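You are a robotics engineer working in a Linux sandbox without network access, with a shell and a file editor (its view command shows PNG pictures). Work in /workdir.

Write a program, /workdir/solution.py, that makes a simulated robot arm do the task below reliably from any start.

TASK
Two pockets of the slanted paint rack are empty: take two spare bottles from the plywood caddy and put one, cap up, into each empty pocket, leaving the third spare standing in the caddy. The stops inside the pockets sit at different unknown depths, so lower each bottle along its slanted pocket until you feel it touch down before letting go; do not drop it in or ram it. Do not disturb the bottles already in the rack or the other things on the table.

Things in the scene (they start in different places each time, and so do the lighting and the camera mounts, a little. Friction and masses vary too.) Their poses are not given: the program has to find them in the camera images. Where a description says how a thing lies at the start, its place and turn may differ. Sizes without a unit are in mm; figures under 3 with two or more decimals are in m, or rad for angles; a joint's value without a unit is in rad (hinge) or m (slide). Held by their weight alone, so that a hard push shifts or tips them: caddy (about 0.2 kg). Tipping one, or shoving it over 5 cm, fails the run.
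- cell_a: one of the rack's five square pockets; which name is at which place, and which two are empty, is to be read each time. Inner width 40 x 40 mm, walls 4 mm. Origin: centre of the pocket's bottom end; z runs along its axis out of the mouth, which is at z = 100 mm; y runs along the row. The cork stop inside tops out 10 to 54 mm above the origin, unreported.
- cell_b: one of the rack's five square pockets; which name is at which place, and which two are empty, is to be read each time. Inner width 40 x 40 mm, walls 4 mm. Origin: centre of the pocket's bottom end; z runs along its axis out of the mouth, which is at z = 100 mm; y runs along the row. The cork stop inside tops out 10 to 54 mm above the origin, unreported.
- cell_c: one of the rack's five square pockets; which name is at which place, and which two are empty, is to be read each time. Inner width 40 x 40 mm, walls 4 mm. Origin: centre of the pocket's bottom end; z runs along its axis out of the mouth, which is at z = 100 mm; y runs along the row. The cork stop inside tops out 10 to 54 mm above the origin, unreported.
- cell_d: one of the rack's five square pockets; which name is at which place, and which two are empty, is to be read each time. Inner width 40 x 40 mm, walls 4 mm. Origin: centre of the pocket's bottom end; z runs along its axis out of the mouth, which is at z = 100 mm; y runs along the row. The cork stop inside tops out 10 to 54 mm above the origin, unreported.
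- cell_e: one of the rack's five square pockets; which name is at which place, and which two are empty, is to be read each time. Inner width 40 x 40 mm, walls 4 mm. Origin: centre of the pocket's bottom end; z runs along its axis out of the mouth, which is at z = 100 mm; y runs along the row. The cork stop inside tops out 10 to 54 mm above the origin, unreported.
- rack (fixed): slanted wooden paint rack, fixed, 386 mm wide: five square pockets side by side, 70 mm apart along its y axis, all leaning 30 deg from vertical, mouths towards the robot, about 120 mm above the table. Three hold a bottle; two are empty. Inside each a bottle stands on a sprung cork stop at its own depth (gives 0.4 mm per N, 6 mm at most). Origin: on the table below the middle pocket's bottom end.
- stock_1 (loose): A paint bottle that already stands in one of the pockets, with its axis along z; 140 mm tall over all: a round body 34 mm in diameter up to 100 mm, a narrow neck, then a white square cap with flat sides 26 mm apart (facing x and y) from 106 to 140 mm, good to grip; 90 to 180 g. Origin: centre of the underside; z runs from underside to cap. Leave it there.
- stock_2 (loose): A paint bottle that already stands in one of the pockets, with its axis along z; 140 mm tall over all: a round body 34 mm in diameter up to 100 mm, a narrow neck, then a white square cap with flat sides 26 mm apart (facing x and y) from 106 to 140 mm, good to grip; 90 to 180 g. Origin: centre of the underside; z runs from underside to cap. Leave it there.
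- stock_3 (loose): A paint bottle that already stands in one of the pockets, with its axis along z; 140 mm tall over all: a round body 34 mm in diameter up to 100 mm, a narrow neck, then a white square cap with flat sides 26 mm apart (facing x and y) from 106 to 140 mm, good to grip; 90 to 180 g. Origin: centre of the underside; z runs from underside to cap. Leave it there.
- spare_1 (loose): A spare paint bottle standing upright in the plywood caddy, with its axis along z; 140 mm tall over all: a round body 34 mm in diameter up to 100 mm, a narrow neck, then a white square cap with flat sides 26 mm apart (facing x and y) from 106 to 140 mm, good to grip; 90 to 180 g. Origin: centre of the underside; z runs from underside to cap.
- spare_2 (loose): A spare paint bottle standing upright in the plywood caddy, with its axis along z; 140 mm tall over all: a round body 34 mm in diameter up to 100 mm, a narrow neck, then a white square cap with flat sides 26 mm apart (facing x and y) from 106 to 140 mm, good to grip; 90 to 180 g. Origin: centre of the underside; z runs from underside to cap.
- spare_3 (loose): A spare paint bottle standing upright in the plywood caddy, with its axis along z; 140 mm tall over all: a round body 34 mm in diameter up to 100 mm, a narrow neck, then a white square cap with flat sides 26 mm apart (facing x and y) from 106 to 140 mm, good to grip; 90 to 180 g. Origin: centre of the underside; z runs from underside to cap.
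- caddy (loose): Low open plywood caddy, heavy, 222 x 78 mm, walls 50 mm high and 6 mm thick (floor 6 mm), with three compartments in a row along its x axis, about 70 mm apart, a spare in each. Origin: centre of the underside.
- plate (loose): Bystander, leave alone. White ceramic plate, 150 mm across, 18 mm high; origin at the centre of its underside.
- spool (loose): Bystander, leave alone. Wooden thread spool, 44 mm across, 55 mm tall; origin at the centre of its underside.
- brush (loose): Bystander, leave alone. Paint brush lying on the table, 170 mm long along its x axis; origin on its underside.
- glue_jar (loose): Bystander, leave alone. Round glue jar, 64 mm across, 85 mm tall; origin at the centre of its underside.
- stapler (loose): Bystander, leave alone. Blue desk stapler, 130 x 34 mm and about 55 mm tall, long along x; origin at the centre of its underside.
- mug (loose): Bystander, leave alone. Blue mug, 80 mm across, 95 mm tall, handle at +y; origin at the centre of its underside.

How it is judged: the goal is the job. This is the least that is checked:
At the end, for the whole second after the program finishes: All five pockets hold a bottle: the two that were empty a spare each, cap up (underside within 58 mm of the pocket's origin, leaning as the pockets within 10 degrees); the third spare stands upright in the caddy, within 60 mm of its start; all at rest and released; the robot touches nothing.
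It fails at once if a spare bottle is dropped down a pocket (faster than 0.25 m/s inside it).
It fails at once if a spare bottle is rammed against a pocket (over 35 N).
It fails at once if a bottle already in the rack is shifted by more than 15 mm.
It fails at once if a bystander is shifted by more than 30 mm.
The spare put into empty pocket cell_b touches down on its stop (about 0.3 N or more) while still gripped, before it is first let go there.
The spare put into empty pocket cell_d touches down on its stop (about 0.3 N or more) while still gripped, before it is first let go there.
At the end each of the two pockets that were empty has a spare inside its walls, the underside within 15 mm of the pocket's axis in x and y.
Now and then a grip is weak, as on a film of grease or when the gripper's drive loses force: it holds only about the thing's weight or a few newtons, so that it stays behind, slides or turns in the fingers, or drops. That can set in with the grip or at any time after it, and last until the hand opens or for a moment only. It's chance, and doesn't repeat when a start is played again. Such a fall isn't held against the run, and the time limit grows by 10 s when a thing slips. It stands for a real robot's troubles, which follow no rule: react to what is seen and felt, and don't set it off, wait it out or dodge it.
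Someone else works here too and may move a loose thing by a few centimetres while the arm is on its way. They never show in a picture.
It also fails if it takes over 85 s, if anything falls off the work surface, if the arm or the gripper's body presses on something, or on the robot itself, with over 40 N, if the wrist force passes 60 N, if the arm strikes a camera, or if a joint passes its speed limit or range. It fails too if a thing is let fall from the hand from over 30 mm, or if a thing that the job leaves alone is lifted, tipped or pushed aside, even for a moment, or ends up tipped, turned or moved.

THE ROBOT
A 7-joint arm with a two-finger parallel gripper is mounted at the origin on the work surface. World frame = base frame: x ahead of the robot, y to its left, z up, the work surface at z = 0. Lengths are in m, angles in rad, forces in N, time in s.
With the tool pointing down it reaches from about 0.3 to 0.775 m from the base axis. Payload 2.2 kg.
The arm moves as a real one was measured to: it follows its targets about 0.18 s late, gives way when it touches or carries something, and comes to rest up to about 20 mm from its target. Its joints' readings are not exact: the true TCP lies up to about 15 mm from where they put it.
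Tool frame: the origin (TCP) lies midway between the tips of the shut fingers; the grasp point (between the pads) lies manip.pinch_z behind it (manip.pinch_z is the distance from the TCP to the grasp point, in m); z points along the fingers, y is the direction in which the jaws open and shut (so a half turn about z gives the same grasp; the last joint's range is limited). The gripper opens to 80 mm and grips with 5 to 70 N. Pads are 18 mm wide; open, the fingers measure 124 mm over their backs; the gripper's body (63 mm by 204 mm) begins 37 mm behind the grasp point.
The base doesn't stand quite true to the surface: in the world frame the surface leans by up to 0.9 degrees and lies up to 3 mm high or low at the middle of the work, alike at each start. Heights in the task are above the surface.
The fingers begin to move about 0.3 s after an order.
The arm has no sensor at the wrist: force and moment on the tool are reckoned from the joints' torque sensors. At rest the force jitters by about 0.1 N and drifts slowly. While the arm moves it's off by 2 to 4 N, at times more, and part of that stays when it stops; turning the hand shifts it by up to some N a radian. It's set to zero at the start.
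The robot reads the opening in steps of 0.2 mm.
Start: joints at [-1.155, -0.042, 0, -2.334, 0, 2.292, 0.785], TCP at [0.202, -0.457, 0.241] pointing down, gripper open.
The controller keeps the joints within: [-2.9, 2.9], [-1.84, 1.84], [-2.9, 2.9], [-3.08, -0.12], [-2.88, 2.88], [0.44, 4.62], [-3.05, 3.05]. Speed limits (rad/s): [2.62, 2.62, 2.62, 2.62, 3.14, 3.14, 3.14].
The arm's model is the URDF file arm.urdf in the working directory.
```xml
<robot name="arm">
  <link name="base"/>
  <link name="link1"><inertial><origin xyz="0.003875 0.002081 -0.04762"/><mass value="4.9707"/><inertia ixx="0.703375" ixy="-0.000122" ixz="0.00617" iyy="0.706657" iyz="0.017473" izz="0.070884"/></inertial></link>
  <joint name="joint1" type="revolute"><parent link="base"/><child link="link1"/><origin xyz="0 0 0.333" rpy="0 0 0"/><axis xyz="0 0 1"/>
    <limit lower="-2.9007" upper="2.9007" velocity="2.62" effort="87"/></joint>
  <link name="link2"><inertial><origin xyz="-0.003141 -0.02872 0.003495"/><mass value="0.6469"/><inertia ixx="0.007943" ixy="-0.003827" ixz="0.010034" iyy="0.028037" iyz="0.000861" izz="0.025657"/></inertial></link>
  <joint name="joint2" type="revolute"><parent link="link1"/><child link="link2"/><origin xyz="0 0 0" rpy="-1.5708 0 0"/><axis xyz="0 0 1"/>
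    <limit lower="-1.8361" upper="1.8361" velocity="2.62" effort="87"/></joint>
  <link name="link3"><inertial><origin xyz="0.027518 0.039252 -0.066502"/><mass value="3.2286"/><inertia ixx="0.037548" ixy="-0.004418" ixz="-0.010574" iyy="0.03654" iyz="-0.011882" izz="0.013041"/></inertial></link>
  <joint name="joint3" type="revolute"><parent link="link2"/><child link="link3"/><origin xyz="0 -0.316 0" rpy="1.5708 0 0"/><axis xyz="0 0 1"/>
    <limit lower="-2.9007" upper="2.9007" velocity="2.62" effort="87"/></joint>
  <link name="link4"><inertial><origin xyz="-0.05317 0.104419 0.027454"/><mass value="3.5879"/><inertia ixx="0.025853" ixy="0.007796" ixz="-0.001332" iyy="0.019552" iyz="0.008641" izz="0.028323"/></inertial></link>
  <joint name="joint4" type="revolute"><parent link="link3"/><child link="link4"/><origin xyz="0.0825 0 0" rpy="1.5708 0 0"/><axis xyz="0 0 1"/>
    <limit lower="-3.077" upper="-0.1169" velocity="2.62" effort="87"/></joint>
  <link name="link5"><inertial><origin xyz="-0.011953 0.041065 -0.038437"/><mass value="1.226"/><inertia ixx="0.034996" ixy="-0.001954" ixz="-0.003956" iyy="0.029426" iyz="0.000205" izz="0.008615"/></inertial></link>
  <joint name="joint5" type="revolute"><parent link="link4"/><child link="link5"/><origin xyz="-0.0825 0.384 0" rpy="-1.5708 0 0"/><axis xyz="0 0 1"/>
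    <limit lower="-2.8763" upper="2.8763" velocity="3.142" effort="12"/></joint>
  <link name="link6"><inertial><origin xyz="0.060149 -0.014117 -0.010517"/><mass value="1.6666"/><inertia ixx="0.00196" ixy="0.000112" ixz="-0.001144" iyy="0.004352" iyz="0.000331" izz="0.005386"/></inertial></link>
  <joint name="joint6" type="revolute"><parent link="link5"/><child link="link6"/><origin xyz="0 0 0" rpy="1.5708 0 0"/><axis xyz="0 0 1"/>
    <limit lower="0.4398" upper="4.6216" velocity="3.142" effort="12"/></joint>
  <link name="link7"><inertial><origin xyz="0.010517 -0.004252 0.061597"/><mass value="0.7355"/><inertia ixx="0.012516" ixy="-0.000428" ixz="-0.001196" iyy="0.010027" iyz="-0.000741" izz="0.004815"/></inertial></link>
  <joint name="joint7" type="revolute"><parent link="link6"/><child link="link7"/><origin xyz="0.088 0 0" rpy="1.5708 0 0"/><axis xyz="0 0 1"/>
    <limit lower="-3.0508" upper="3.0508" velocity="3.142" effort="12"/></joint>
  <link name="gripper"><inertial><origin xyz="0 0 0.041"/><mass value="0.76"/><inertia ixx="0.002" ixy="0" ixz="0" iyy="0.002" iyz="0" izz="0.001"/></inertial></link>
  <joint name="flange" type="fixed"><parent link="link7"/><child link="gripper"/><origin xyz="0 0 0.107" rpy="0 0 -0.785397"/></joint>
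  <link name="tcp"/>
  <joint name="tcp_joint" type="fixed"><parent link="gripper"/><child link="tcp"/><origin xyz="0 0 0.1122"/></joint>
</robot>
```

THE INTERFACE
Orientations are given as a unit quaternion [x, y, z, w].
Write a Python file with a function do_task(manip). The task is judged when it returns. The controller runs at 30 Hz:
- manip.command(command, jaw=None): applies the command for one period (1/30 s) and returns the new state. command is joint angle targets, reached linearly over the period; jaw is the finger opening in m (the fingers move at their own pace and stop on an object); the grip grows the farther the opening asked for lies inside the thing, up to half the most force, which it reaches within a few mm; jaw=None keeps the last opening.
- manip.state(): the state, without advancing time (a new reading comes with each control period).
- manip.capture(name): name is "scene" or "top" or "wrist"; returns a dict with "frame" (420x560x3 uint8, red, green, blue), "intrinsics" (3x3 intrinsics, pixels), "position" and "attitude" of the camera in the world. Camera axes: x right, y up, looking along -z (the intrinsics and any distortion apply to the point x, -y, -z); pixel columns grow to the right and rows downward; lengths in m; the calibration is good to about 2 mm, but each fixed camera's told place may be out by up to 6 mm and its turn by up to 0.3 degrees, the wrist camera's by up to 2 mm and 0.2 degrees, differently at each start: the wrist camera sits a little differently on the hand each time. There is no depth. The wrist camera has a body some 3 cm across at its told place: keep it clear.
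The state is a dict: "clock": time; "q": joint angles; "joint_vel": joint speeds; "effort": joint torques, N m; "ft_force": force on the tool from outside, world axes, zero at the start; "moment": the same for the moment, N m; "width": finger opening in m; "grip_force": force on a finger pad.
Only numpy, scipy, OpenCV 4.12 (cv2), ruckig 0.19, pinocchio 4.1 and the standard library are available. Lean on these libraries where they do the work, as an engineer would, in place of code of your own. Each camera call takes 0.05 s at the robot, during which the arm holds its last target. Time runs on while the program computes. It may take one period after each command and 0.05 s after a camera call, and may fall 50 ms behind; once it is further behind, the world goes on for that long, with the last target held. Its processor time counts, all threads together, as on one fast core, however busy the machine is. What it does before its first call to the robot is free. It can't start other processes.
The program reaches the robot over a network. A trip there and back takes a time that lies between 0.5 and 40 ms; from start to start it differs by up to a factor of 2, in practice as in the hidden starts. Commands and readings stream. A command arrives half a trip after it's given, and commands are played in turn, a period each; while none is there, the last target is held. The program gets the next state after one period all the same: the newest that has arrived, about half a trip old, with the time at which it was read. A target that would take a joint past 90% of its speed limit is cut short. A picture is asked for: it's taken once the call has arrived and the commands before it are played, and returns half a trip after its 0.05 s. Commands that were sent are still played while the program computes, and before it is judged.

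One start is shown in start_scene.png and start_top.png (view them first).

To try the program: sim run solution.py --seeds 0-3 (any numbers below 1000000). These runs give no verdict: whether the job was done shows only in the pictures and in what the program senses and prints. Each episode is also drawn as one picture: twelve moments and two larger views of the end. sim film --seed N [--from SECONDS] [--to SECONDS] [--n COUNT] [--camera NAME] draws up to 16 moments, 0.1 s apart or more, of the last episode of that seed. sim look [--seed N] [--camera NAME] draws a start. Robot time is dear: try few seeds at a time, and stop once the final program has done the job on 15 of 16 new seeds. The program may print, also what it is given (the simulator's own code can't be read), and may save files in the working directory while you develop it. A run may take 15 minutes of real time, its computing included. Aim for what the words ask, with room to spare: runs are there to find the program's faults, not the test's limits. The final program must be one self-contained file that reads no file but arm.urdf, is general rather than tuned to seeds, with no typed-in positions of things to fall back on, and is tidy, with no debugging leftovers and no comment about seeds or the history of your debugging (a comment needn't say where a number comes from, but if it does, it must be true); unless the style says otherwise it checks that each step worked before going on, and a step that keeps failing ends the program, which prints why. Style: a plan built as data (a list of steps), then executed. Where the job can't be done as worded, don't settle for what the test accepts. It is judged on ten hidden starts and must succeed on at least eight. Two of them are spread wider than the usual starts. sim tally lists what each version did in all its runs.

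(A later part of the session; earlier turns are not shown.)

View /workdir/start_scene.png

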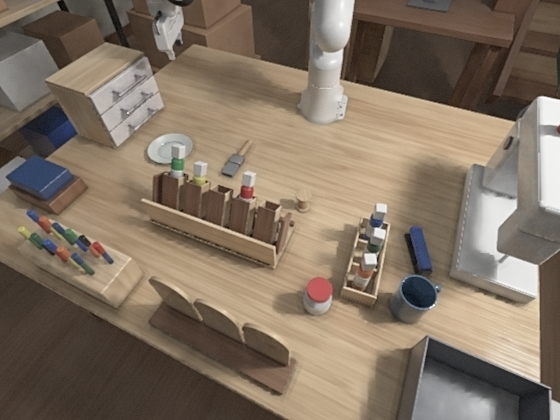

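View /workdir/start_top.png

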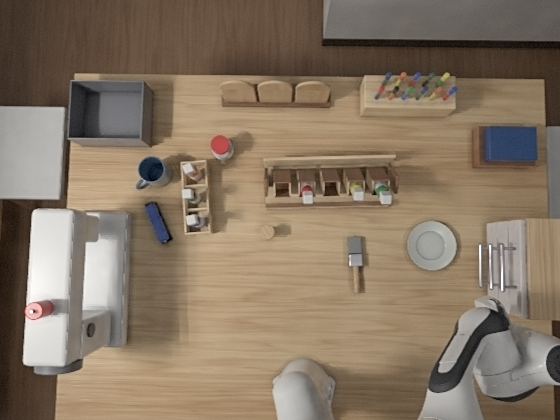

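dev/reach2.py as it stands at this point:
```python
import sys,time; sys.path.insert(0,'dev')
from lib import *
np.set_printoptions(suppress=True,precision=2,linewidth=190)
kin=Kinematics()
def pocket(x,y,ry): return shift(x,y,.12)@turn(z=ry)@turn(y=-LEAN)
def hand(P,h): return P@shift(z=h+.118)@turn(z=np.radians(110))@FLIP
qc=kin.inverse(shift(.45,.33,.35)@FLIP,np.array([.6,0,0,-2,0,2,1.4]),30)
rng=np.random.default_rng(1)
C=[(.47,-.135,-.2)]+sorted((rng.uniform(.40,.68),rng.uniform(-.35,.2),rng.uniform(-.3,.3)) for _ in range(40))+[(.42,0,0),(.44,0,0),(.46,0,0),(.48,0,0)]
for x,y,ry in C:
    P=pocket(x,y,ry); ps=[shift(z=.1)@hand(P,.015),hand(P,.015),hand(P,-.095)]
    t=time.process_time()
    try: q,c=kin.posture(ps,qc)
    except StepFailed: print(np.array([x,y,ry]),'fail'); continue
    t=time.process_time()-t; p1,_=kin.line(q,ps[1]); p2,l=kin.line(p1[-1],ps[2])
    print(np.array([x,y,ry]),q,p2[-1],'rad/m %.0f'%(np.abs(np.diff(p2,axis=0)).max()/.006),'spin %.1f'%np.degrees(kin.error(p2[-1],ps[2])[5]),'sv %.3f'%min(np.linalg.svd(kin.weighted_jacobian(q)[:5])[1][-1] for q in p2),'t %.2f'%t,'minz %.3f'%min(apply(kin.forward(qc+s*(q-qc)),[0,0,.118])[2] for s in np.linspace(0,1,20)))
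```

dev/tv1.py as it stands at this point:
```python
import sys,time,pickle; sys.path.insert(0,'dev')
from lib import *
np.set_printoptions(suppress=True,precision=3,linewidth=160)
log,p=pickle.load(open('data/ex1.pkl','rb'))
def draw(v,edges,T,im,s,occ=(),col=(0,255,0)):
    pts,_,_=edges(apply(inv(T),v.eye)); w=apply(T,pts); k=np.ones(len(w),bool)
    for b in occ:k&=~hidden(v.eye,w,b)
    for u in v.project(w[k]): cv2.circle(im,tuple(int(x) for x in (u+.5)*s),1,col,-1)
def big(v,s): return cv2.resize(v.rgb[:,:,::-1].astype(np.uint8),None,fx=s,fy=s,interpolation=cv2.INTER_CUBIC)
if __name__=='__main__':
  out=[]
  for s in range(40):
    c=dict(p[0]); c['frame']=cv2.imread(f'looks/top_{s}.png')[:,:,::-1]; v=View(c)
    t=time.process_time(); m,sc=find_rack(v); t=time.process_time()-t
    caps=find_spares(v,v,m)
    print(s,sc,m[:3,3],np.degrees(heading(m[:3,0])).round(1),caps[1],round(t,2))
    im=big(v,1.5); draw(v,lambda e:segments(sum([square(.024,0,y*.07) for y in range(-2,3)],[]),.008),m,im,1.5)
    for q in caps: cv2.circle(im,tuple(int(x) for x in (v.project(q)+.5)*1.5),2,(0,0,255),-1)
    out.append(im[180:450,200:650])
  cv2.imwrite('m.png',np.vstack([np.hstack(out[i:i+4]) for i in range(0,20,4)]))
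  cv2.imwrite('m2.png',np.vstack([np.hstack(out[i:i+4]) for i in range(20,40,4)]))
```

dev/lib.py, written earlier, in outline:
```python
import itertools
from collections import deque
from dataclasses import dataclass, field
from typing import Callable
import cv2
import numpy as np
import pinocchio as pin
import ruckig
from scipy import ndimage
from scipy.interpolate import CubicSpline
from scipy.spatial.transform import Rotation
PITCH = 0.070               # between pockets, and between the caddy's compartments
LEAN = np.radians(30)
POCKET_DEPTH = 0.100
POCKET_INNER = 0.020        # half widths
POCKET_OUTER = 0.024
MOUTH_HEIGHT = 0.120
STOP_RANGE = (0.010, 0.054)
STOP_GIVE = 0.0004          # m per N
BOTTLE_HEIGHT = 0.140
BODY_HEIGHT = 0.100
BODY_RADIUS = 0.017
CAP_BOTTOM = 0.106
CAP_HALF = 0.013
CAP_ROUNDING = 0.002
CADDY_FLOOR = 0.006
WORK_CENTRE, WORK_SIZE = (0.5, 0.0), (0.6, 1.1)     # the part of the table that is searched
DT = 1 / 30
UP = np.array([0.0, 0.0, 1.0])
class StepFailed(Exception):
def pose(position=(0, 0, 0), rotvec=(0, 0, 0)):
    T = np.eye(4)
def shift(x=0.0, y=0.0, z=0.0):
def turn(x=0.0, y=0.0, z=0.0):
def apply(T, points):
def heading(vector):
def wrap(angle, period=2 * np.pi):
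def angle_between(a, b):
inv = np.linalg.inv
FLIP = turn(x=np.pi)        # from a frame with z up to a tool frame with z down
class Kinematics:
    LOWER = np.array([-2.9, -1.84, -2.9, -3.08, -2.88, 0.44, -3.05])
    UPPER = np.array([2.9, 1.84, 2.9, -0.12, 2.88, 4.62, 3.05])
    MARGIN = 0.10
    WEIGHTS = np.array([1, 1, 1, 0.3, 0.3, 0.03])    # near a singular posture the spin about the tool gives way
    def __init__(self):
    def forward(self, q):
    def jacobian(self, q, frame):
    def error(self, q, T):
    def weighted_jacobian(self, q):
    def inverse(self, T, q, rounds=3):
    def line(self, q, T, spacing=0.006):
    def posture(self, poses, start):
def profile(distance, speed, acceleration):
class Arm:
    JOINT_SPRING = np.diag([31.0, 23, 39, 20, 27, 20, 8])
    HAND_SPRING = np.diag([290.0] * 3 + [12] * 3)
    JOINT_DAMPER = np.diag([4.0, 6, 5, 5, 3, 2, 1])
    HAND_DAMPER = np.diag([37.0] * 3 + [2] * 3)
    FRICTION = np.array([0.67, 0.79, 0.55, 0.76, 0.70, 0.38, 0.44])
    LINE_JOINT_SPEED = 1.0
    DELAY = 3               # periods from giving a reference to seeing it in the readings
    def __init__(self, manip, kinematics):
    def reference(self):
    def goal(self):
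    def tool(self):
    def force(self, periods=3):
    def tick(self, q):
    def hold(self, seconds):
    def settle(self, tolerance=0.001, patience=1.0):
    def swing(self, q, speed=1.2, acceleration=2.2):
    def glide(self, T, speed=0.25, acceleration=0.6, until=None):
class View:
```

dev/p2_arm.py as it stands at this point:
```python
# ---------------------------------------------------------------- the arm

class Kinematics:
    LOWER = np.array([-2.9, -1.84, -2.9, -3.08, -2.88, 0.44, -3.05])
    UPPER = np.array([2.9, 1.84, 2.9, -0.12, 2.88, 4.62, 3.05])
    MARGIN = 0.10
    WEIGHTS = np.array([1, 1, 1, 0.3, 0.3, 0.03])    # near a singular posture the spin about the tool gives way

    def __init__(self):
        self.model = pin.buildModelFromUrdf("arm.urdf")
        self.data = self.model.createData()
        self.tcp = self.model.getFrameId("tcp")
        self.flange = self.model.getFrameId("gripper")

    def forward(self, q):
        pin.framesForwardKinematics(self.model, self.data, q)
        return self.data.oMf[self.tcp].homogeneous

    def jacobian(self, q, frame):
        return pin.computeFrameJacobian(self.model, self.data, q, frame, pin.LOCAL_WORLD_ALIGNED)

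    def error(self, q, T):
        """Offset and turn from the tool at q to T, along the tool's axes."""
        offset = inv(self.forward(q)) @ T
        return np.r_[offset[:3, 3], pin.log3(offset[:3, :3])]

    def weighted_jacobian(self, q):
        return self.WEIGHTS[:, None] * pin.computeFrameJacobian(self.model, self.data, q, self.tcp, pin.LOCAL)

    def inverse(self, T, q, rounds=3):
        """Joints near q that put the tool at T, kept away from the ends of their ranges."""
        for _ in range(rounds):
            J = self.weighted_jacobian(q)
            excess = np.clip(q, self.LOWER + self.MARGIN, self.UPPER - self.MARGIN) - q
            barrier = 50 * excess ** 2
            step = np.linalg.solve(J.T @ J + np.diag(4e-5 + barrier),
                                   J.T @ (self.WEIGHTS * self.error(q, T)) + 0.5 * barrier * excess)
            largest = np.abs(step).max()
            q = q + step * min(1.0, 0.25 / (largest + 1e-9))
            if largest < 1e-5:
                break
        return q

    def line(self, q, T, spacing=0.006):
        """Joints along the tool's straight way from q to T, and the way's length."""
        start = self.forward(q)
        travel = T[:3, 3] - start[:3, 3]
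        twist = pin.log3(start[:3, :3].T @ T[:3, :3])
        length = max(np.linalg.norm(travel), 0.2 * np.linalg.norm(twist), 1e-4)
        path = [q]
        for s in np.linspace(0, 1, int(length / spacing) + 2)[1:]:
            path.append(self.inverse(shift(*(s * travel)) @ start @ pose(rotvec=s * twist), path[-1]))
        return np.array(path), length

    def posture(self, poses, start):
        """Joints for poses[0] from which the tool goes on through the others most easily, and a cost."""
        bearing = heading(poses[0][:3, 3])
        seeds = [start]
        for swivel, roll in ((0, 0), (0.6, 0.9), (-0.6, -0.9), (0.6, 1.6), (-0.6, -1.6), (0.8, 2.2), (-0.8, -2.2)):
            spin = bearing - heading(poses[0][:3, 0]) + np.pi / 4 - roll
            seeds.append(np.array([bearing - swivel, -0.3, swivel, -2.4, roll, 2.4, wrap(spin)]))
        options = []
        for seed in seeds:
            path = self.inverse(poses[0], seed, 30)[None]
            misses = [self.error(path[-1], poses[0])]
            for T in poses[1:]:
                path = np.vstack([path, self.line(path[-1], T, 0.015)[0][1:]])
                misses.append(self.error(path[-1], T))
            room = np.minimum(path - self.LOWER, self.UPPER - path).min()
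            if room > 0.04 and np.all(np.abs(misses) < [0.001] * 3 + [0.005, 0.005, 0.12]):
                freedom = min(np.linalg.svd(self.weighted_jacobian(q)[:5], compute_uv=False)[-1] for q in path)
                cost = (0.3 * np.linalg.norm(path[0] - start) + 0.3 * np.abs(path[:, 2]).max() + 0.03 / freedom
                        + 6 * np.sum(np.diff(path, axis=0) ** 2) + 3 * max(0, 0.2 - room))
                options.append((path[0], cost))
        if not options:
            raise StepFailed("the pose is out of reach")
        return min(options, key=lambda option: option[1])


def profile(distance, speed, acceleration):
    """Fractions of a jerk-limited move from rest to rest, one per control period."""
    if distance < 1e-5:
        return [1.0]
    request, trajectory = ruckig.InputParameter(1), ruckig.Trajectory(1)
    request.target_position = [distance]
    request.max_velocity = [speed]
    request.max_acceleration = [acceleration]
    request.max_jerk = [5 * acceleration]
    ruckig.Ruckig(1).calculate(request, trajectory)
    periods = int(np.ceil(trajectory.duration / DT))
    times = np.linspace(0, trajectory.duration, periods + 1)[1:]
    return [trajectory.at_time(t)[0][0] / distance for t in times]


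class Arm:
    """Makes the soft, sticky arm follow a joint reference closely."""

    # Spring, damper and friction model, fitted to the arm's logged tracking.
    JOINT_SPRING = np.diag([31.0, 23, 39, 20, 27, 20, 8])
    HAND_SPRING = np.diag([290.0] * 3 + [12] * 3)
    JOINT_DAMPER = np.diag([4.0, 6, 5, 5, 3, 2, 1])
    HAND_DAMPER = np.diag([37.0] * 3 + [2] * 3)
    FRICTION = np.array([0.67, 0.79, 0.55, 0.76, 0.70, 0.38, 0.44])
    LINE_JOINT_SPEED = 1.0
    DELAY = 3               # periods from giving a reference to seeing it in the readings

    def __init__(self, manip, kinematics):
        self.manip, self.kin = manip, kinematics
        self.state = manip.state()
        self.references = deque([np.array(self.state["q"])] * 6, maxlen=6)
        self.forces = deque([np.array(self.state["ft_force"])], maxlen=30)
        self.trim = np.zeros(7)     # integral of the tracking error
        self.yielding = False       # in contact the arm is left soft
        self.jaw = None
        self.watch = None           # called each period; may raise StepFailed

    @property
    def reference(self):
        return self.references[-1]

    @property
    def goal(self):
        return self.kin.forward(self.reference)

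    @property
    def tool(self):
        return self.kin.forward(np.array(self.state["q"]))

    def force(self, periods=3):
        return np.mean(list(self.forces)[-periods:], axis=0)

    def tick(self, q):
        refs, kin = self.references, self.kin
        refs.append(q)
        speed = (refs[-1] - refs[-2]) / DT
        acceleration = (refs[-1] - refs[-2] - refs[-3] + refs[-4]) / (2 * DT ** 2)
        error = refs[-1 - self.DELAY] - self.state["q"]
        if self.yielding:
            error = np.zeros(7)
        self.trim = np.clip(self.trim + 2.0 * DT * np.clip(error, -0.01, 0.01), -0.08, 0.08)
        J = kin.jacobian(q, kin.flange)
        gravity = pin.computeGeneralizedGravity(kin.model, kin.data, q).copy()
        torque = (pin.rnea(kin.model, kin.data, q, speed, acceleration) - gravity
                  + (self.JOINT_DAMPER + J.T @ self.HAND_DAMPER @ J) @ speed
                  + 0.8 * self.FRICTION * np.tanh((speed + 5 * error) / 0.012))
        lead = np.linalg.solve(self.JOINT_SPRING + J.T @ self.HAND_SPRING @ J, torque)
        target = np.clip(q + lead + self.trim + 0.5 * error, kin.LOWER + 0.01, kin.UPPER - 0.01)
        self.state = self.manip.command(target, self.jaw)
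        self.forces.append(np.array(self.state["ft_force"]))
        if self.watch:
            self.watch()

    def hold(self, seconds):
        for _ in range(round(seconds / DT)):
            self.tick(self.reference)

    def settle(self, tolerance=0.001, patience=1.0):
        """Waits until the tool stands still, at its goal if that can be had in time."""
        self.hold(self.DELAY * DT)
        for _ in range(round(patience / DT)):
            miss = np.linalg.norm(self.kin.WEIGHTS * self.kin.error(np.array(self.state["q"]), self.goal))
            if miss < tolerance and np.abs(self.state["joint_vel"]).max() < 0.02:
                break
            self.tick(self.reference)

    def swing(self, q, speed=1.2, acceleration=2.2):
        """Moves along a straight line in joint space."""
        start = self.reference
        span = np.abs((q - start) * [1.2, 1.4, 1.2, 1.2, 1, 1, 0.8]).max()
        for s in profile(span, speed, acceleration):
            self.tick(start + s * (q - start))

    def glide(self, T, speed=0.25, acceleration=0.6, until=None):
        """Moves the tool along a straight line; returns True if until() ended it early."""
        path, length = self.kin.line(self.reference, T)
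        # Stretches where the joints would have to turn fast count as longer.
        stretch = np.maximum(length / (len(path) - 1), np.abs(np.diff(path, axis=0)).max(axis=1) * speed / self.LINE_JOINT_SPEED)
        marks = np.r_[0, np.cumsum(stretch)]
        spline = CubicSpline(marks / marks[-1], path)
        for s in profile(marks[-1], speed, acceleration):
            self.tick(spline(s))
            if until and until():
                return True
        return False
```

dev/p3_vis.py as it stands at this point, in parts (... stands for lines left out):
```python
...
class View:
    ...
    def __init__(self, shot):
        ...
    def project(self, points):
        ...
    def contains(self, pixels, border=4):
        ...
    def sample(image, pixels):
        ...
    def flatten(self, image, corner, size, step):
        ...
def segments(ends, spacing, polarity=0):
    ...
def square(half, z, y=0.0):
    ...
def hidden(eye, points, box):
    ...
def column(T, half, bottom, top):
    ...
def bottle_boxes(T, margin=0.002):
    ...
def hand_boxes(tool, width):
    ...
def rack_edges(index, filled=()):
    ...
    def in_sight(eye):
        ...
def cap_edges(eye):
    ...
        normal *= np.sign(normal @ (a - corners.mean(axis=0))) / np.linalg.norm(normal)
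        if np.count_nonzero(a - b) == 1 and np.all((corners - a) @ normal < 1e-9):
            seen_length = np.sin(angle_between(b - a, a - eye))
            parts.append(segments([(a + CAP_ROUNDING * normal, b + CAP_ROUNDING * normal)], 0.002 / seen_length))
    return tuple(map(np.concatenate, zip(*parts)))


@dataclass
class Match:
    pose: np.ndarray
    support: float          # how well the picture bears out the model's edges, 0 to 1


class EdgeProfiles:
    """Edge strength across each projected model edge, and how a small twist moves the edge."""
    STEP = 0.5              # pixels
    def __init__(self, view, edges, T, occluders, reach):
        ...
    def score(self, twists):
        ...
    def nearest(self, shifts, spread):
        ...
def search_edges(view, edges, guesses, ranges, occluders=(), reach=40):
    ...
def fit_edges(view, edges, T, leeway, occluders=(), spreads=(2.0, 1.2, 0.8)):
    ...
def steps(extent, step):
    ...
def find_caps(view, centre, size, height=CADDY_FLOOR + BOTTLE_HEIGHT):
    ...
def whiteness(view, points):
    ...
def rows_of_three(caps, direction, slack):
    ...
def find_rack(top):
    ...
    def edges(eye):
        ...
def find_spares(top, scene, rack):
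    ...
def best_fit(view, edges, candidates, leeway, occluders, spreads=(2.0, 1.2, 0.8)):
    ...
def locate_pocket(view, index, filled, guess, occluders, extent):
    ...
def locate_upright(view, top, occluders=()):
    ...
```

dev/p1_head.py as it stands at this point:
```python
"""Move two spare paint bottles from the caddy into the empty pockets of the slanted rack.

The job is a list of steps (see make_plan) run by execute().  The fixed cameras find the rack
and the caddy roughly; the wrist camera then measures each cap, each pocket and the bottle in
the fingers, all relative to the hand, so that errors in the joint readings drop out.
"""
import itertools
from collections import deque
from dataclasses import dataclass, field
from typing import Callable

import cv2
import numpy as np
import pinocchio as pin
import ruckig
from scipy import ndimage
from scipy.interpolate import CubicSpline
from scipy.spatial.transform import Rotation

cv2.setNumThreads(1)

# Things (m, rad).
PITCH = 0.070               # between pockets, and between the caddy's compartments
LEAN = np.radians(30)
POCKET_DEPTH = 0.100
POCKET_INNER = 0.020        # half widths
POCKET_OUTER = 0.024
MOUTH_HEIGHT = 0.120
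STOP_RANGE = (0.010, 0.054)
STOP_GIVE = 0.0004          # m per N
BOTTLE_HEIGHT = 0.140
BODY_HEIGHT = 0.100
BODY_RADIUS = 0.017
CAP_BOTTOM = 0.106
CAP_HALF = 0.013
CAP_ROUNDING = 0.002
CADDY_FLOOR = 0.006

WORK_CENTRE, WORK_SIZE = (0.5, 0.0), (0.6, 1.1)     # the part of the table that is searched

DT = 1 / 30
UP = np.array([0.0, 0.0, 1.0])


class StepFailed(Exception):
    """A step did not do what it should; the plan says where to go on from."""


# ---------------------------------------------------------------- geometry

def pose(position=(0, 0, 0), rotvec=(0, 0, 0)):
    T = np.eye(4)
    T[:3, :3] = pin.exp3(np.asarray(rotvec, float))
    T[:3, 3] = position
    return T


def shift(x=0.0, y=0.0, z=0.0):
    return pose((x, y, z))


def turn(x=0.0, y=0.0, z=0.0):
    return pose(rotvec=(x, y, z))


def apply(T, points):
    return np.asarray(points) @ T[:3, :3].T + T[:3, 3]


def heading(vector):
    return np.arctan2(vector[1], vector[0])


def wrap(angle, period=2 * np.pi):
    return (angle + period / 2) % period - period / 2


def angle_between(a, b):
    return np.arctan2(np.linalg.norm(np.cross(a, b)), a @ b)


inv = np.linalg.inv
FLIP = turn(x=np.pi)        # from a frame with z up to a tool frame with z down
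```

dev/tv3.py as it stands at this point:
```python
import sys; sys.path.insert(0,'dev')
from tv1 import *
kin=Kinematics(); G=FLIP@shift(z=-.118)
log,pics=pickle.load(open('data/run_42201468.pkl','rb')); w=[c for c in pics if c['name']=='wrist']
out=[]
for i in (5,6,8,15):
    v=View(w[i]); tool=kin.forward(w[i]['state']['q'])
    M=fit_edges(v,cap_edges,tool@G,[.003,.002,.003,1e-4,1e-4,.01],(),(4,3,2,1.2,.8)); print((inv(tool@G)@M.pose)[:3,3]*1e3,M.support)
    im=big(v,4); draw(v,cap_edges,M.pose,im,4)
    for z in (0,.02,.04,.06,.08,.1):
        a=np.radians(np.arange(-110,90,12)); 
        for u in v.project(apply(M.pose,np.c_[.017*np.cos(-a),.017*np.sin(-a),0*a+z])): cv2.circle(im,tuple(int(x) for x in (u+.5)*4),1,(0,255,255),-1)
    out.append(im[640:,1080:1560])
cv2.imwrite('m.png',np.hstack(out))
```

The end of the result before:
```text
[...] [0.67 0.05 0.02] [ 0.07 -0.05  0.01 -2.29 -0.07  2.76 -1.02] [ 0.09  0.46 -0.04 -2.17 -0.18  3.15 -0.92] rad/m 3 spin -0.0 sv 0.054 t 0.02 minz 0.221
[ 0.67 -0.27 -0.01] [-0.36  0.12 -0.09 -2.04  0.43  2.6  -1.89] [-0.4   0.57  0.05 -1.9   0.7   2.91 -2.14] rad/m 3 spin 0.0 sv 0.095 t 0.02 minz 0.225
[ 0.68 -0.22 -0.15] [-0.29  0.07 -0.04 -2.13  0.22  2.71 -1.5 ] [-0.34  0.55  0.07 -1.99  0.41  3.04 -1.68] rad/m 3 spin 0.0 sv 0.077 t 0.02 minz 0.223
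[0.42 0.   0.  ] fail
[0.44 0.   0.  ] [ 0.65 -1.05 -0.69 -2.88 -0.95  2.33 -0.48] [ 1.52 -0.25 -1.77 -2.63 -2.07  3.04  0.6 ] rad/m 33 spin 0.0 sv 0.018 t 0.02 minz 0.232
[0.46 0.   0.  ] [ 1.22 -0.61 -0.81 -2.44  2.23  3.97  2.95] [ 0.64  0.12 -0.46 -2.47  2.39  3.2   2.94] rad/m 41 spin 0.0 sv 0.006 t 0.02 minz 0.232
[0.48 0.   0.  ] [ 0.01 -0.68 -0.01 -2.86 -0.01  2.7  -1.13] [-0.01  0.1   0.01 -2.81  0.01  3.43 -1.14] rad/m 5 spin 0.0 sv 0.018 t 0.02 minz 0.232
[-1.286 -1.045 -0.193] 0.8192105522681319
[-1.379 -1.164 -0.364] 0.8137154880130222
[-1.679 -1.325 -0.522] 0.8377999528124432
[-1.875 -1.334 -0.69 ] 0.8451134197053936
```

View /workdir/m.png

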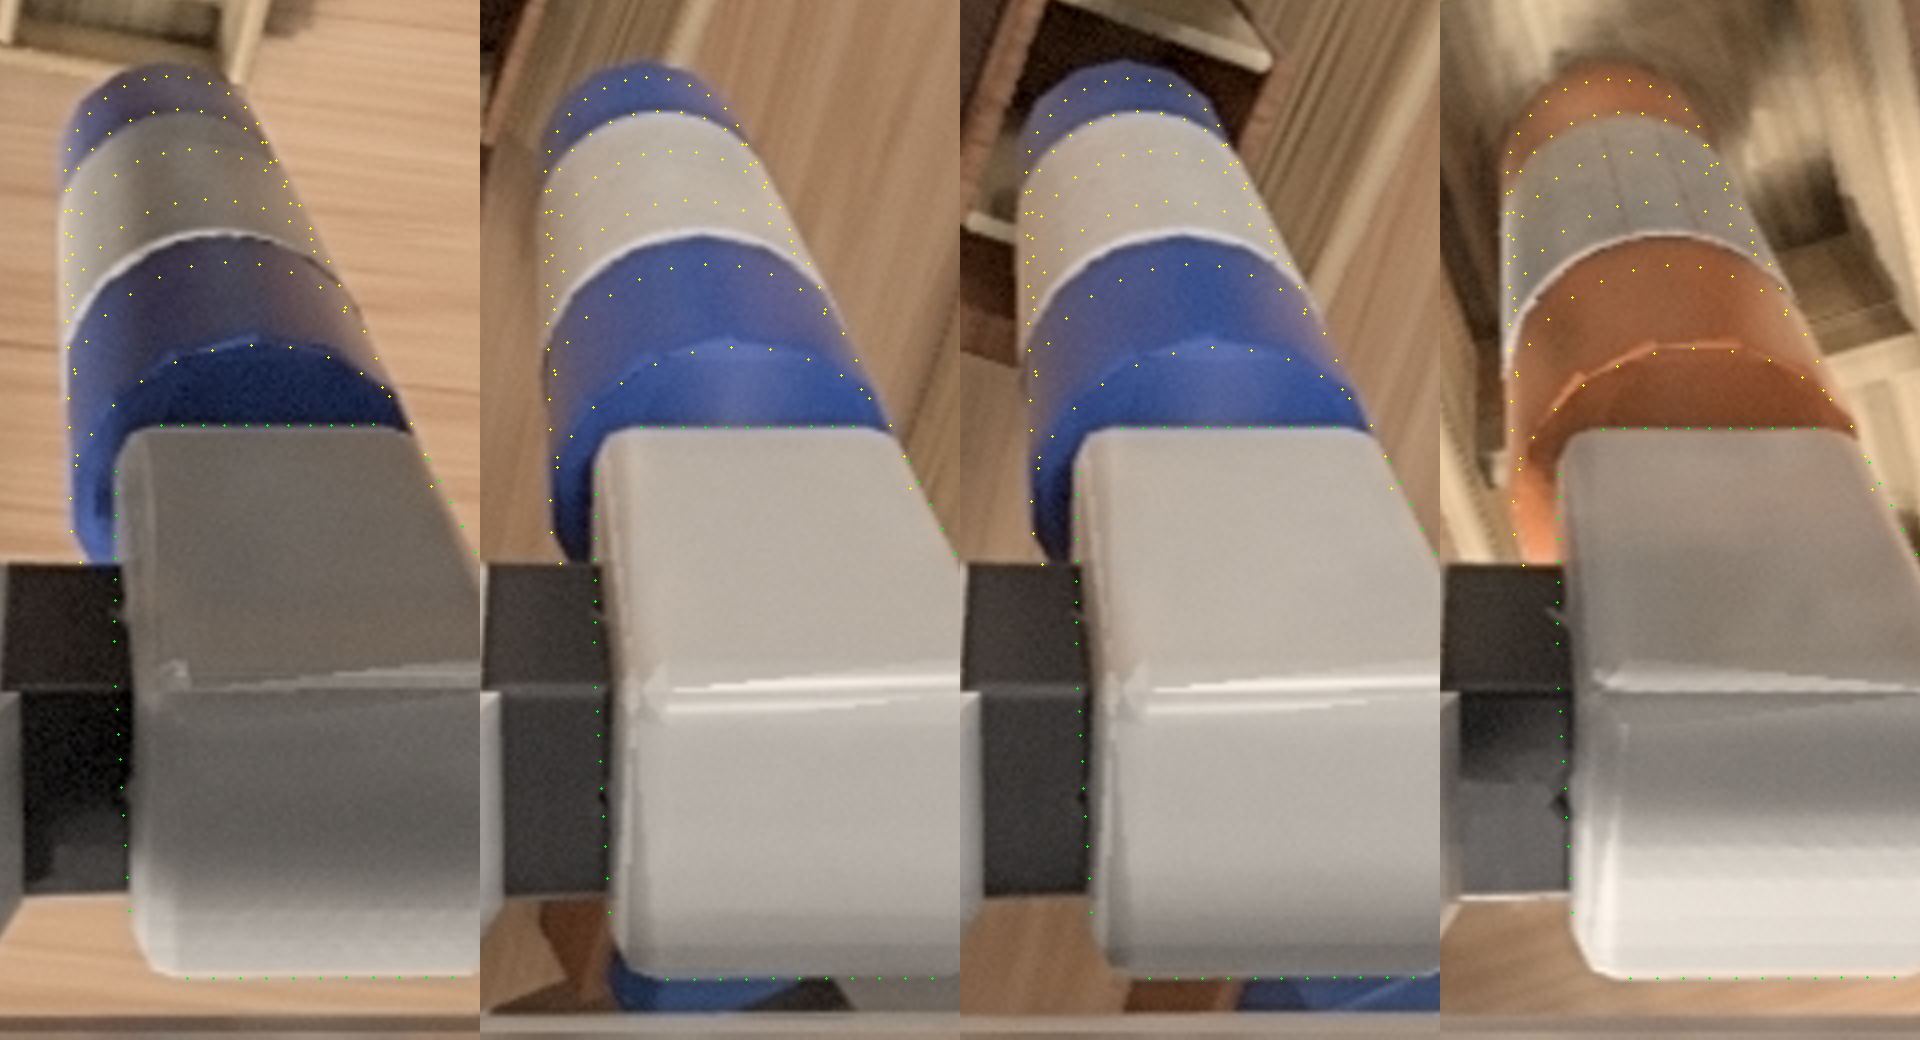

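```bash
cd /workdir; python3 - <<'E'
s=open('dev/p2_arm.py').read()
a=s.index('        for swivel, roll in'); b=s.index('        options = []')
s=s[:a]+'''        for lean, swivel, roll in self.ELBOWS:
            spin = bearing - heading(poses[0][:3, 0]) + np.pi / 4 - 0.6 * roll
            seeds.append(np.array([bearing - 0.8 * swivel, lean, swivel, -2.5, roll, 2.2, wrap(spin)]))
'''+s[b:]
s=s.replace("    MARGIN = 0.10\n","""    MARGIN = 0.10
    # Joints 2, 3 and 5 to start a search from: elbow up, then ever farther out to either side.
    ELBOWS = [(-0.3, 0, 0)] + [(lean, side * swivel, side * roll) for side in (1, -1)
                               for lean, swivel, roll in ((-0.5, 0.6, 0.9), (-1.0, 1.0, 1.3), (-1.4, 1.2, 1.6))]
""")
s=s.replace("0.3 * np.abs(path[:, 2]).max() + 0.03 / freedom","0.2 * np.abs(path[:, 2]).max() + 0.05 / freedom").replace("0.3, 0.3, 0.03])    # near a singular posture the spin about the tool gives way","0.3, 0.3, 0.1])")
open('dev/p2_arm.py','w').write(s)
s=open('dev/p3_vis.py').read()
s=s.replace('''@dataclass
class Match''','''def bottle_edges(eye):
    """Outline of a bottle and the rims of its label, in its frame."""
    facing = heading(eye)
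    graze = np.arccos(min(BODY_RADIUS / np.hypot(eye[0], eye[1]), 1.0))
    parts = []
    for angle in (facing - graze, facing + graze):
        side = BODY_RADIUS * np.array([np.cos(angle), np.sin(angle), 0])
        parts.append(segments([(side, side + BODY_HEIGHT * UP)], 0.005))
    angles = facing + np.linspace(-0.8, 0.8, 15) * graze
    outward = np.c_[np.cos(angles), np.sin(angles), np.zeros(15)]
    for z in (0, *LABEL):
        parts.append((BODY_RADIUS * outward + z * UP, np.cross(UP, outward), np.zeros(15)))
    points, tangents, polarity = map(np.concatenate, zip(*parts))
    keep = ~hidden(eye, points, column(np.eye(4), CAP_HALF, CAP_BOTTOM, BOTTLE_HEIGHT))
    body = points[keep], tangents[keep], polarity[keep]
    return tuple(map(np.concatenate, zip(body, cap_edges(eye))))


@dataclass
class Match''')
s+='''def locate_held(view, tool, grip):
    """Pose in the tool frame of the bottle between the pads, which may have slid or turned there."""
    def edges(eye):
        points, tangents, polarity = bottle_edges(eye + GRIP_HEIGHT * UP)
        return points - GRIP_HEIGHT * UP, tangents, polarity

    leeway = [0.003, 0.002, 0.005, 0.005, 0.05, 0.01]
    known = tool @ grip @ shift(z=GRIP_HEIGHT)
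    match = fit_edges(view, edges, known, leeway, (), (4.0, 3.0, 2.0, 1.2, 0.8))
    if match.support < 0.7:
        guesses = [tool @ FLIP @ turn(y=swing) @ shift(z=-slide)
                   for swing in np.radians(steps(32, 4)) for slide in (-0.012, 0, 0.012)]
        ranges = [steps(0.006, 0.001), steps(0.002, 0.001), steps(0.006, 0.001), [0], steps(0.03, 0.015), [0]]
        other = best_fit(view, edges, search_edges(view, edges, guesses, ranges, reach=60), leeway, (),
                         (4.0, 3.0, 2.0, 1.2, 0.8))
        match = max(match, other, key=lambda fit: fit.support)
    return Match(inv(tool) @ match.pose @ shift(z=-GRIP_HEIGHT), match.support)


'''
open('dev/p3_vis.py','w').write(s)
s=open('dev/p1_head.py').read()
s=s.replace("CAP_BOTTOM =","LABEL = (0.025, 0.070)      # heights of its rims, as seen in the wrist pictures\nCAP_BOTTOM =").replace("WORK_CENTRE, WORK","GRIP_HEIGHT = 0.118         # of the fingertips above a held bottle's underside\nWORK_CENTRE, WORK")
open('dev/p1_head.py','w').write(s)
E
cat dev/p1_head.py dev/p2_arm.py dev/p3_vis.py > dev/lib.py; export OMP_NUM_THREADS=1; python3 dev/reach2.py
cat > dev/tv3.py <<'E'
import sys; sys.path.insert(0,'dev')
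from tv1 import *; import lib
kin=Kinematics(); G=FLIP@shift(z=-.118)
log,pics=pickle.load(open('data/run_42201468.pkl','rb')); w=[c for c in pics if c['name']=='wrist']
V=[(View(w[i]),kin.forward(w[i]['state']['q'])) for i in (5,6,8,15)]
for lab in [(),(.02,),(.022,),(.024,),(.026,),(.028,),(.03,),(.068,),(.07,),(.072,),(.074,),(.076,),(.025,.072)]:
  lib.LABEL=lab; out=[]; o=[]
  for v,tool in V:
    M=locate_held(v,tool,G); o.append(np.r_[(inv(G)@M.pose)[:3,3]*1e3,M.support].round(2))
    im=big(v,4); draw(v,bottle_edges,tool@M.pose,im,4); out.append(im[640:,1080:1700:][:,:480])
  print(lab,*o)
cv2.imwrite('m.png',np.hstack(out))
E
python3 dev/tv3.py
```

View /workdir/m.png

```text
[ 0.47 -0.14 -0.2 ] [ 0.83 -1.27 -1.02 -2.71 -1.3   2.03 -0.38] [ 1.14 -1.19 -1.68 -2.62 -1.95  2.28 -0.1 ] rad/m 3 spin -0.0 sv 0.136 t 0.02 minz 0.232
[ 0.4  -0.21 -0.05] [ 0.49 -1.42 -1.04 -2.76 -1.14  2.03 -0.9 ] [ 0.77 -1.33 -1.71 -2.7  -1.84  2.33 -0.64] rad/m 4 spin -0.0 sv 0.130 t 0.02 minz 0.232
[0.41 0.02 0.25] fail
[0.41 0.06 0.02] fail
[ 0.41 -0.06 -0.02] fail
[0.42 0.   0.21] [ 0.87 -1.45 -0.91 -2.89 -1.14  2.   -0.63] [ 1.14 -1.43 -1.69 -2.84 -2.    2.15 -0.37] rad/m 5 spin -0.0 sv 0.118 t 0.02 minz 0.232
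[ 0.42 -0.21  0.16] [ 0.58 -1.42 -1.11 -2.66 -1.09  2.02 -1.14] [ 0.83 -1.37 -1.72 -2.62 -1.7   2.34 -0.95] rad/m 3 spin -0.0 sv 0.138 t 0.02 minz 0.232
[ 0.43 -0.   -0.07] [ 0.96 -1.34 -0.84 -2.87 -1.22  1.96 -0.22] [ 1.27 -1.1  -1.6  -2.8  -1.99  2.26  0.13] rad/m 4 spin -0.0 sv 0.120 t 0.02 minz 0.232
[0.44 0.1  0.11] [ 1.27 -1.27 -0.88 -2.8  -1.27  1.96 -0.13] [ 1.59 -1.08 -1.62 -2.73 -1.97  2.25  0.2 ] rad/m 4 spin -0.0 sv 0.129 t 0.02 minz 0.232
[ 0.45 -0.14 -0.11] [ 0.71 -1.35 -1.01 -2.76 -1.24  2.04 -0.57] [ 1.02 -1.25 -1.69 -2.67 -1.93  2.3  -0.29] rad/m 4 spin -0.0 sv 0.131 t 0.02 minz 0.232
[ 0.45 -0.31  0.21] [ 0.72 -1.36 -1.24 -2.37 -1.07  2.01 -1.37] [ 0.93 -1.41 -1.73 -2.35 -1.5   2.32 -1.25] rad/m 2 spin -0.0 sv 0.150 t 0.02 minz 0.232
[ 0.46 -0.21  0.15] [ 0.71 -1.38 -1.15 -2.58 -1.15  2.05 -1.07] [ 0.97 -1.36 -1.73 -2.53 -1.71  2.34 -0.88] rad/m 3 spin -0.0 sv 0.142 t 0.02 minz 0.232
[0.46 0.   0.18] [ 1.01 -1.36 -0.99 -2.78 -1.24  2.03 -0.54] [ 1.32 -1.24 -1.68 -2.7  -1.94  2.3  -0.25] rad/m 4 spin -0.0 sv 0.129 t 0.02 minz 0.232
[ 0.47  0.07 -0.17] [ 1.33 -1.13 -0.9  -2.71 -1.3   1.9   0.16] [ 1.65 -0.95 -1.61 -2.65 -1.91  2.21  0.47] rad/m 4 spin -0.0 sv 0.142 t 0.02 minz 0.232
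[ 0.48 -0.35  0.09] [ 0.79 -1.33 -1.28 -2.28 -1.14  2.04 -1.26] [ 1.   -1.41 -1.74 -2.23 -1.54  2.32 -1.15] rad/m 2 spin -0.0 sv 0.151 t 0.02 minz 0.232
[ 0.48 -0.26  0.28] [ 0.8  -1.36 -1.24 -2.38 -1.08  2.02 -1.35] [ 1.01 -1.41 -1.73 -2.36 -1.52  2.32 -1.22] rad/m 2 spin -0.0 sv 0.149 t 0.02 minz 0.232
[ 0.48 -0.08  0.29] [ 0.9  -1.38 -1.11 -2.66 -1.18  2.05 -0.92] [ 1.18 -1.34 -1.72 -2.59 -1.79  2.33 -0.7 ] rad/m 3 spin -0.0 sv 0.138 t 0.02 minz 0.232
[ 0.49  0.08 -0.12] [ 1.4  -1.11 -0.96 -2.65 -1.34  1.93  0.12] [ 1.73 -0.99 -1.65 -2.58 -1.91  2.21  0.4 ] rad/m 4 spin -0.0 sv 0.147 t 0.02 minz 0.232
[ 0.5  -0.05 -0.18] [ 1.07 -1.2  -1.   -2.68 -1.34  1.99 -0.15] [ 1.39 -1.11 -1.67 -2.59 -1.95  2.25  0.12] rad/m 4 spin -0.0 sv 0.141 t 0.02 minz 0.232
[ 0.52  0.02 -0.03] [ 1.25 -1.18 -1.05 -2.63 -1.36  2.01 -0.18] [ 1.57 -1.13 -1.69 -2.53 -1.94  2.26  0.08] rad/m 3 spin -0.0 sv 0.144 t 0.02 minz 0.232
[ 0.53 -0.28 -0.06] [ 0.92 -1.26 -1.26 -2.36 -1.28  2.09 -0.86] [ 1.18 -1.34 -1.75 -2.26 -1.72  2.34 -0.7 ] rad/m 2 spin -0.0 sv 0.151 t 0.02 minz 0.232
[ 0.54 -0.07  0.15] [ 1.13 -1.26 -1.17 -2.53 -1.31  2.08 -0.64] [ 1.42 -1.28 -1.73 -2.42 -1.84  2.32 -0.43] rad/m 3 spin -0.0 sv 0.146 t 0.02 minz 0.232
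[ 0.54  0.17 -0.21] [ 0.56 -0.29 -0.14 -2.48 -0.62  2.53 -0.04] [ 0.45  0.25 -0.19 -2.35 -1.2   2.94  0.51] rad/m 3 spin 0.0 sv 0.070 t 0.02 minz 0.230
[ 0.54 -0.29  0.07] [ 0.99 -1.29 -1.3  -2.26 -1.23  2.07 -1.05] [ 1.22 -1.39 -1.75 -2.17 -1.62  2.33 -0.93] rad/m 2 spin -0.0 sv 0.152 t 0.02 minz 0.232
[ 0.57 -0.21  0.2 ] [ 1.09 -1.29 -1.29 -2.3  -1.22  2.07 -1.04] [ 1.32 -1.38 -1.75 -2.21 -1.63  2.34 -0.91] rad/m 2 spin -0.0 sv 0.151 t 0.02 minz 0.232
[ 0.59 -0.25 -0.06] [ 1.15 -1.22 -1.32 -2.22 -1.34  2.09 -0.75] [ 1.39 -1.35 -1.76 -2.1  -1.73  2.32 -0.63] rad/m 2 spin -0.0 sv 0.154 t 0.02 minz 0.232
[ 0.6  -0.28 -0.07] [ 1.15 -1.23 -1.34 -2.17 -1.33  2.09 -0.8 ] [ 1.39 -1.36 -1.76 -2.05 -1.7   2.32 -0.68] rad/m 2 spin -0.0 sv 0.154 t 0.02 minz 0.232
[ 0.6   0.11 -0.13] [ 1.75 -0.99 -1.23 -2.32 -1.43  1.95  0.12] [ 2.04 -1.08 -1.78 -2.23 -1.85  2.17  0.3 ] rad/m 3 spin -0.0 sv 0.159 t 0.02 minz 0.232
[ 0.6   0.01 -0.04] [ 1.49 -1.1  -1.22 -2.38 -1.42  2.03 -0.19] [ 1.78 -1.18 -1.76 -2.26 -1.88  2.24 -0.01] rad/m 3 spin -0.0 sv 0.157 t 0.02 minz 0.232
[ 0.62 -0.01  0.25] [ 1.45 -1.21 -1.28 -2.32 -1.35  2.08 -0.65] [ 1.71 -1.31 -1.75 -2.2  -1.78  2.31 -0.49] rad/m 2 spin -0.0 sv 0.154 t 0.02 minz 0.232
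[ 0.62 -0.24  0.18] [ 1.25 -1.28 -1.36 -2.09 -1.24  2.07 -1.08] [ 1.46 -1.41 -1.75 -1.99 -1.57  2.32 -0.99] rad/m 2 spin -0.0 sv 0.152 t 0.02 minz 0.232
[0.63 0.14 0.1 ] [ 1.83 -1.06 -1.31 -2.24 -1.45  2.02 -0.14] [ 2.1  -1.19 -1.79 -2.12 -1.85  2.22  0.02] rad/m 3 spin -0.0 sv 0.161 t 0.02 minz 0.232
[ 0.63 -0.12  0.03] [ 1.36 -1.19 -1.32 -2.24 -1.38  2.08 -0.59] [ 1.61 -1.31 -1.77 -2.11 -1.78  2.31 -0.45] rad/m 2 spin -0.0 sv 0.156 t 0.02 minz 0.232
[ 0.63 -0.32  0.2 ] [-0.48  0.14 -0.11 -1.97  0.58  2.41 -2.3 ] [-0.49  0.55  0.01 -1.88  0.85  2.71 -2.55] rad/m 2 spin 0.0 sv 0.118 t 0.02 minz 0.226
[ 0.64  0.13 -0.02] [ 1.87 -1.01 -1.33 -2.21 -1.45  1.99 -0.02] [ 2.14 -1.15 -1.8  -2.09 -1.84  2.19  0.13] rad/m 3 spin -0.0 sv 0.161 t 0.02 minz 0.232
[ 0.64 -0.    0.19] [ 1.55 -1.18 -1.31 -2.25 -1.39  2.08 -0.54] [ 1.81 -1.3  -1.77 -2.12 -1.79  2.3  -0.4 ] rad/m 2 spin -0.0 sv 0.156 t 0.02 minz 0.232
[ 0.65 -0.12  0.05] [ 1.42 -1.19 -1.34 -2.19 -1.38  2.08 -0.61] [ 1.67 -1.33 -1.77 -2.05 -1.76  2.31 -0.49] rad/m 2 spin -0.0 sv 0.156 t 0.02 minz 0.232
[ 0.67 -0.18 -0.05] [ 1.42 -1.17 -1.38 -2.1  -1.39  2.08 -0.61] [ 1.66 -1.34 -1.78 -1.96 -1.74  2.3  -0.5 ] rad/m 2 spin -0.0 sv 0.156 t 0.02 minz 0.232
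[0.67 0.05 0.02] [ 1.75 -1.08 -1.35 -2.17 -1.45  2.04 -0.24] [ 2.   -1.23 -1.8  -2.03 -1.83  2.24 -0.11] rad/m 2 spin -0.0 sv 0.161 t 0.02 minz 0.232
[ 0.67 -0.27 -0.01] [-0.37  0.12 -0.07 -2.04  0.43  2.6  -1.88] [-0.41  0.57  0.06 -1.9   0.69  2.91 -2.13] rad/m 3 spin 0.0 sv 0.095 t 0.02 minz 0.225
[ 0.68 -0.22 -0.15] [ 1.45 -1.16 -1.42 -2.02 -1.41  2.07 -0.56] [ 1.68 -1.34 -1.8  -1.87 -1.74  2.29 -0.46] rad/m 2 spin -0.0 sv 0.156 t 0.02 minz 0.232
[0.42 0.   0.  ] fail
[0.44 0.   0.  ] [ 0.97 -1.34 -0.89 -2.84 -1.23  1.98 -0.3 ] [ 1.29 -1.14 -1.63 -2.77 -1.99  2.27  0.03] rad/m 4 spin -0.0 sv 0.123 t 0.02 minz 0.232
[0.46 0.   0.  ] [ 1.04 -1.3  -0.93 -2.79 -1.27  1.99 -0.28] [ 1.35 -1.15 -1.65 -2.71 -1.97  2.27  0.02] rad/m 4 spin -0.0 sv 0.129 t 0.02 minz 0.232
[0.48 0.   0.  ] [ 1.1  -1.26 -0.98 -2.74 -1.3   2.01 -0.27] [ 1.42 -1.15 -1.66 -2.65 -1.96  2.26  0.02] rad/m 4 spin -0.0 sv 0.135 t 0.02 minz 0.232
() [ 0.7  -0.22 -0.52  0.82] [ 1.   -0.39 -0.87  0.81] [ 1.31 -0.22 -0.78  0.84] [ 0.3  -0.1  -0.8   0.71]
(0.02,) [ 0.71 -0.28 -0.53  0.74] [ 0.96 -0.44 -0.86  0.73] [ 1.3  -0.29 -0.8   0.75] [ 0.18 -0.04 -0.83  0.66]
(0.022,) [ 0.73 -0.27 -0.53  0.75] [ 0.62 -0.49 -0.85  0.76] [ 1.23 -0.29 -0.82  0.77] [ 0.11 -0.07 -0.79  0.68]
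(0.024,) [ 0.62 -0.33 -0.56  0.77] [ 0.6  -0.42 -0.86  0.82] [ 1.09 -0.32 -0.83  0.81] [-0.1  -0.14 -0.76  0.7 ]
(0.026,) [ 0.55 -0.31 -0.55  0.82] [ 0.93 -0.28 -0.86  0.83] [ 1.13 -0.27 -0.8   0.85] [ 0.14 -0.2  -0.76  0.73]
(0.028,) [ 0.81 -0.19 -0.51  0.82] [ 1.3  -0.13 -0.61  0.84] [ 1.42 -0.13 -0.73  0.86] [ 0.58 -0.19 -0.78  0.73]
(0.03,) [ 0.96 -0.12 -0.48  0.79] [ 1.54 -0.23 -0.6   0.8 ] [ 1.73 -0.07 -0.65  0.85] [ 1.32 -0.05 -0.81  0.71]
(0.068,) [ 0.68 -0.24 -0.56  0.74] [ 0.97 -0.42 -0.92  0.74] [ 1.26 -0.3  -0.86  0.76] [-4.31  0.01 -0.27  0.68]
(0.07,) [ 0.52 -0.3  -0.68  0.81] [ 0.9  -0.41 -0.97  0.79] [ 1.21 -0.3  -0.9   0.81] [-0.24 -0.13 -0.86  0.74]
(0.072,) [ 0.8  -0.2  -0.46  0.83] [ 0.72 -0.44 -1.11  0.81] [ 1.2  -0.38 -0.99  0.82] [ 0.25 -0.09 -0.78  0.75]
(0.074,) [ 0.72 -0.29 -0.56  0.83] [ 1.06 -0.18 -0.58  0.84] [ 1.29 -0.18 -0.76  0.85] [ 0.62 -0.32 -0.76  0.75]
(0.076,) [ 0.84 -0.14 -0.36  0.79] [ 1.28 -0.14 -0.23  0.8 ] [ 1.56 -0.03 -0.25  0.84] [ 3.47 -0.14 -0.83  0.76]
(0.025, 0.072) [ 0.5  -0.44 -0.59  0.8 ] [ 0.58 -0.39 -1.14  0.84] [ 0.8  -0.47 -1.1   0.84] [-0.26 -0.33 -0.85  0.73]
```

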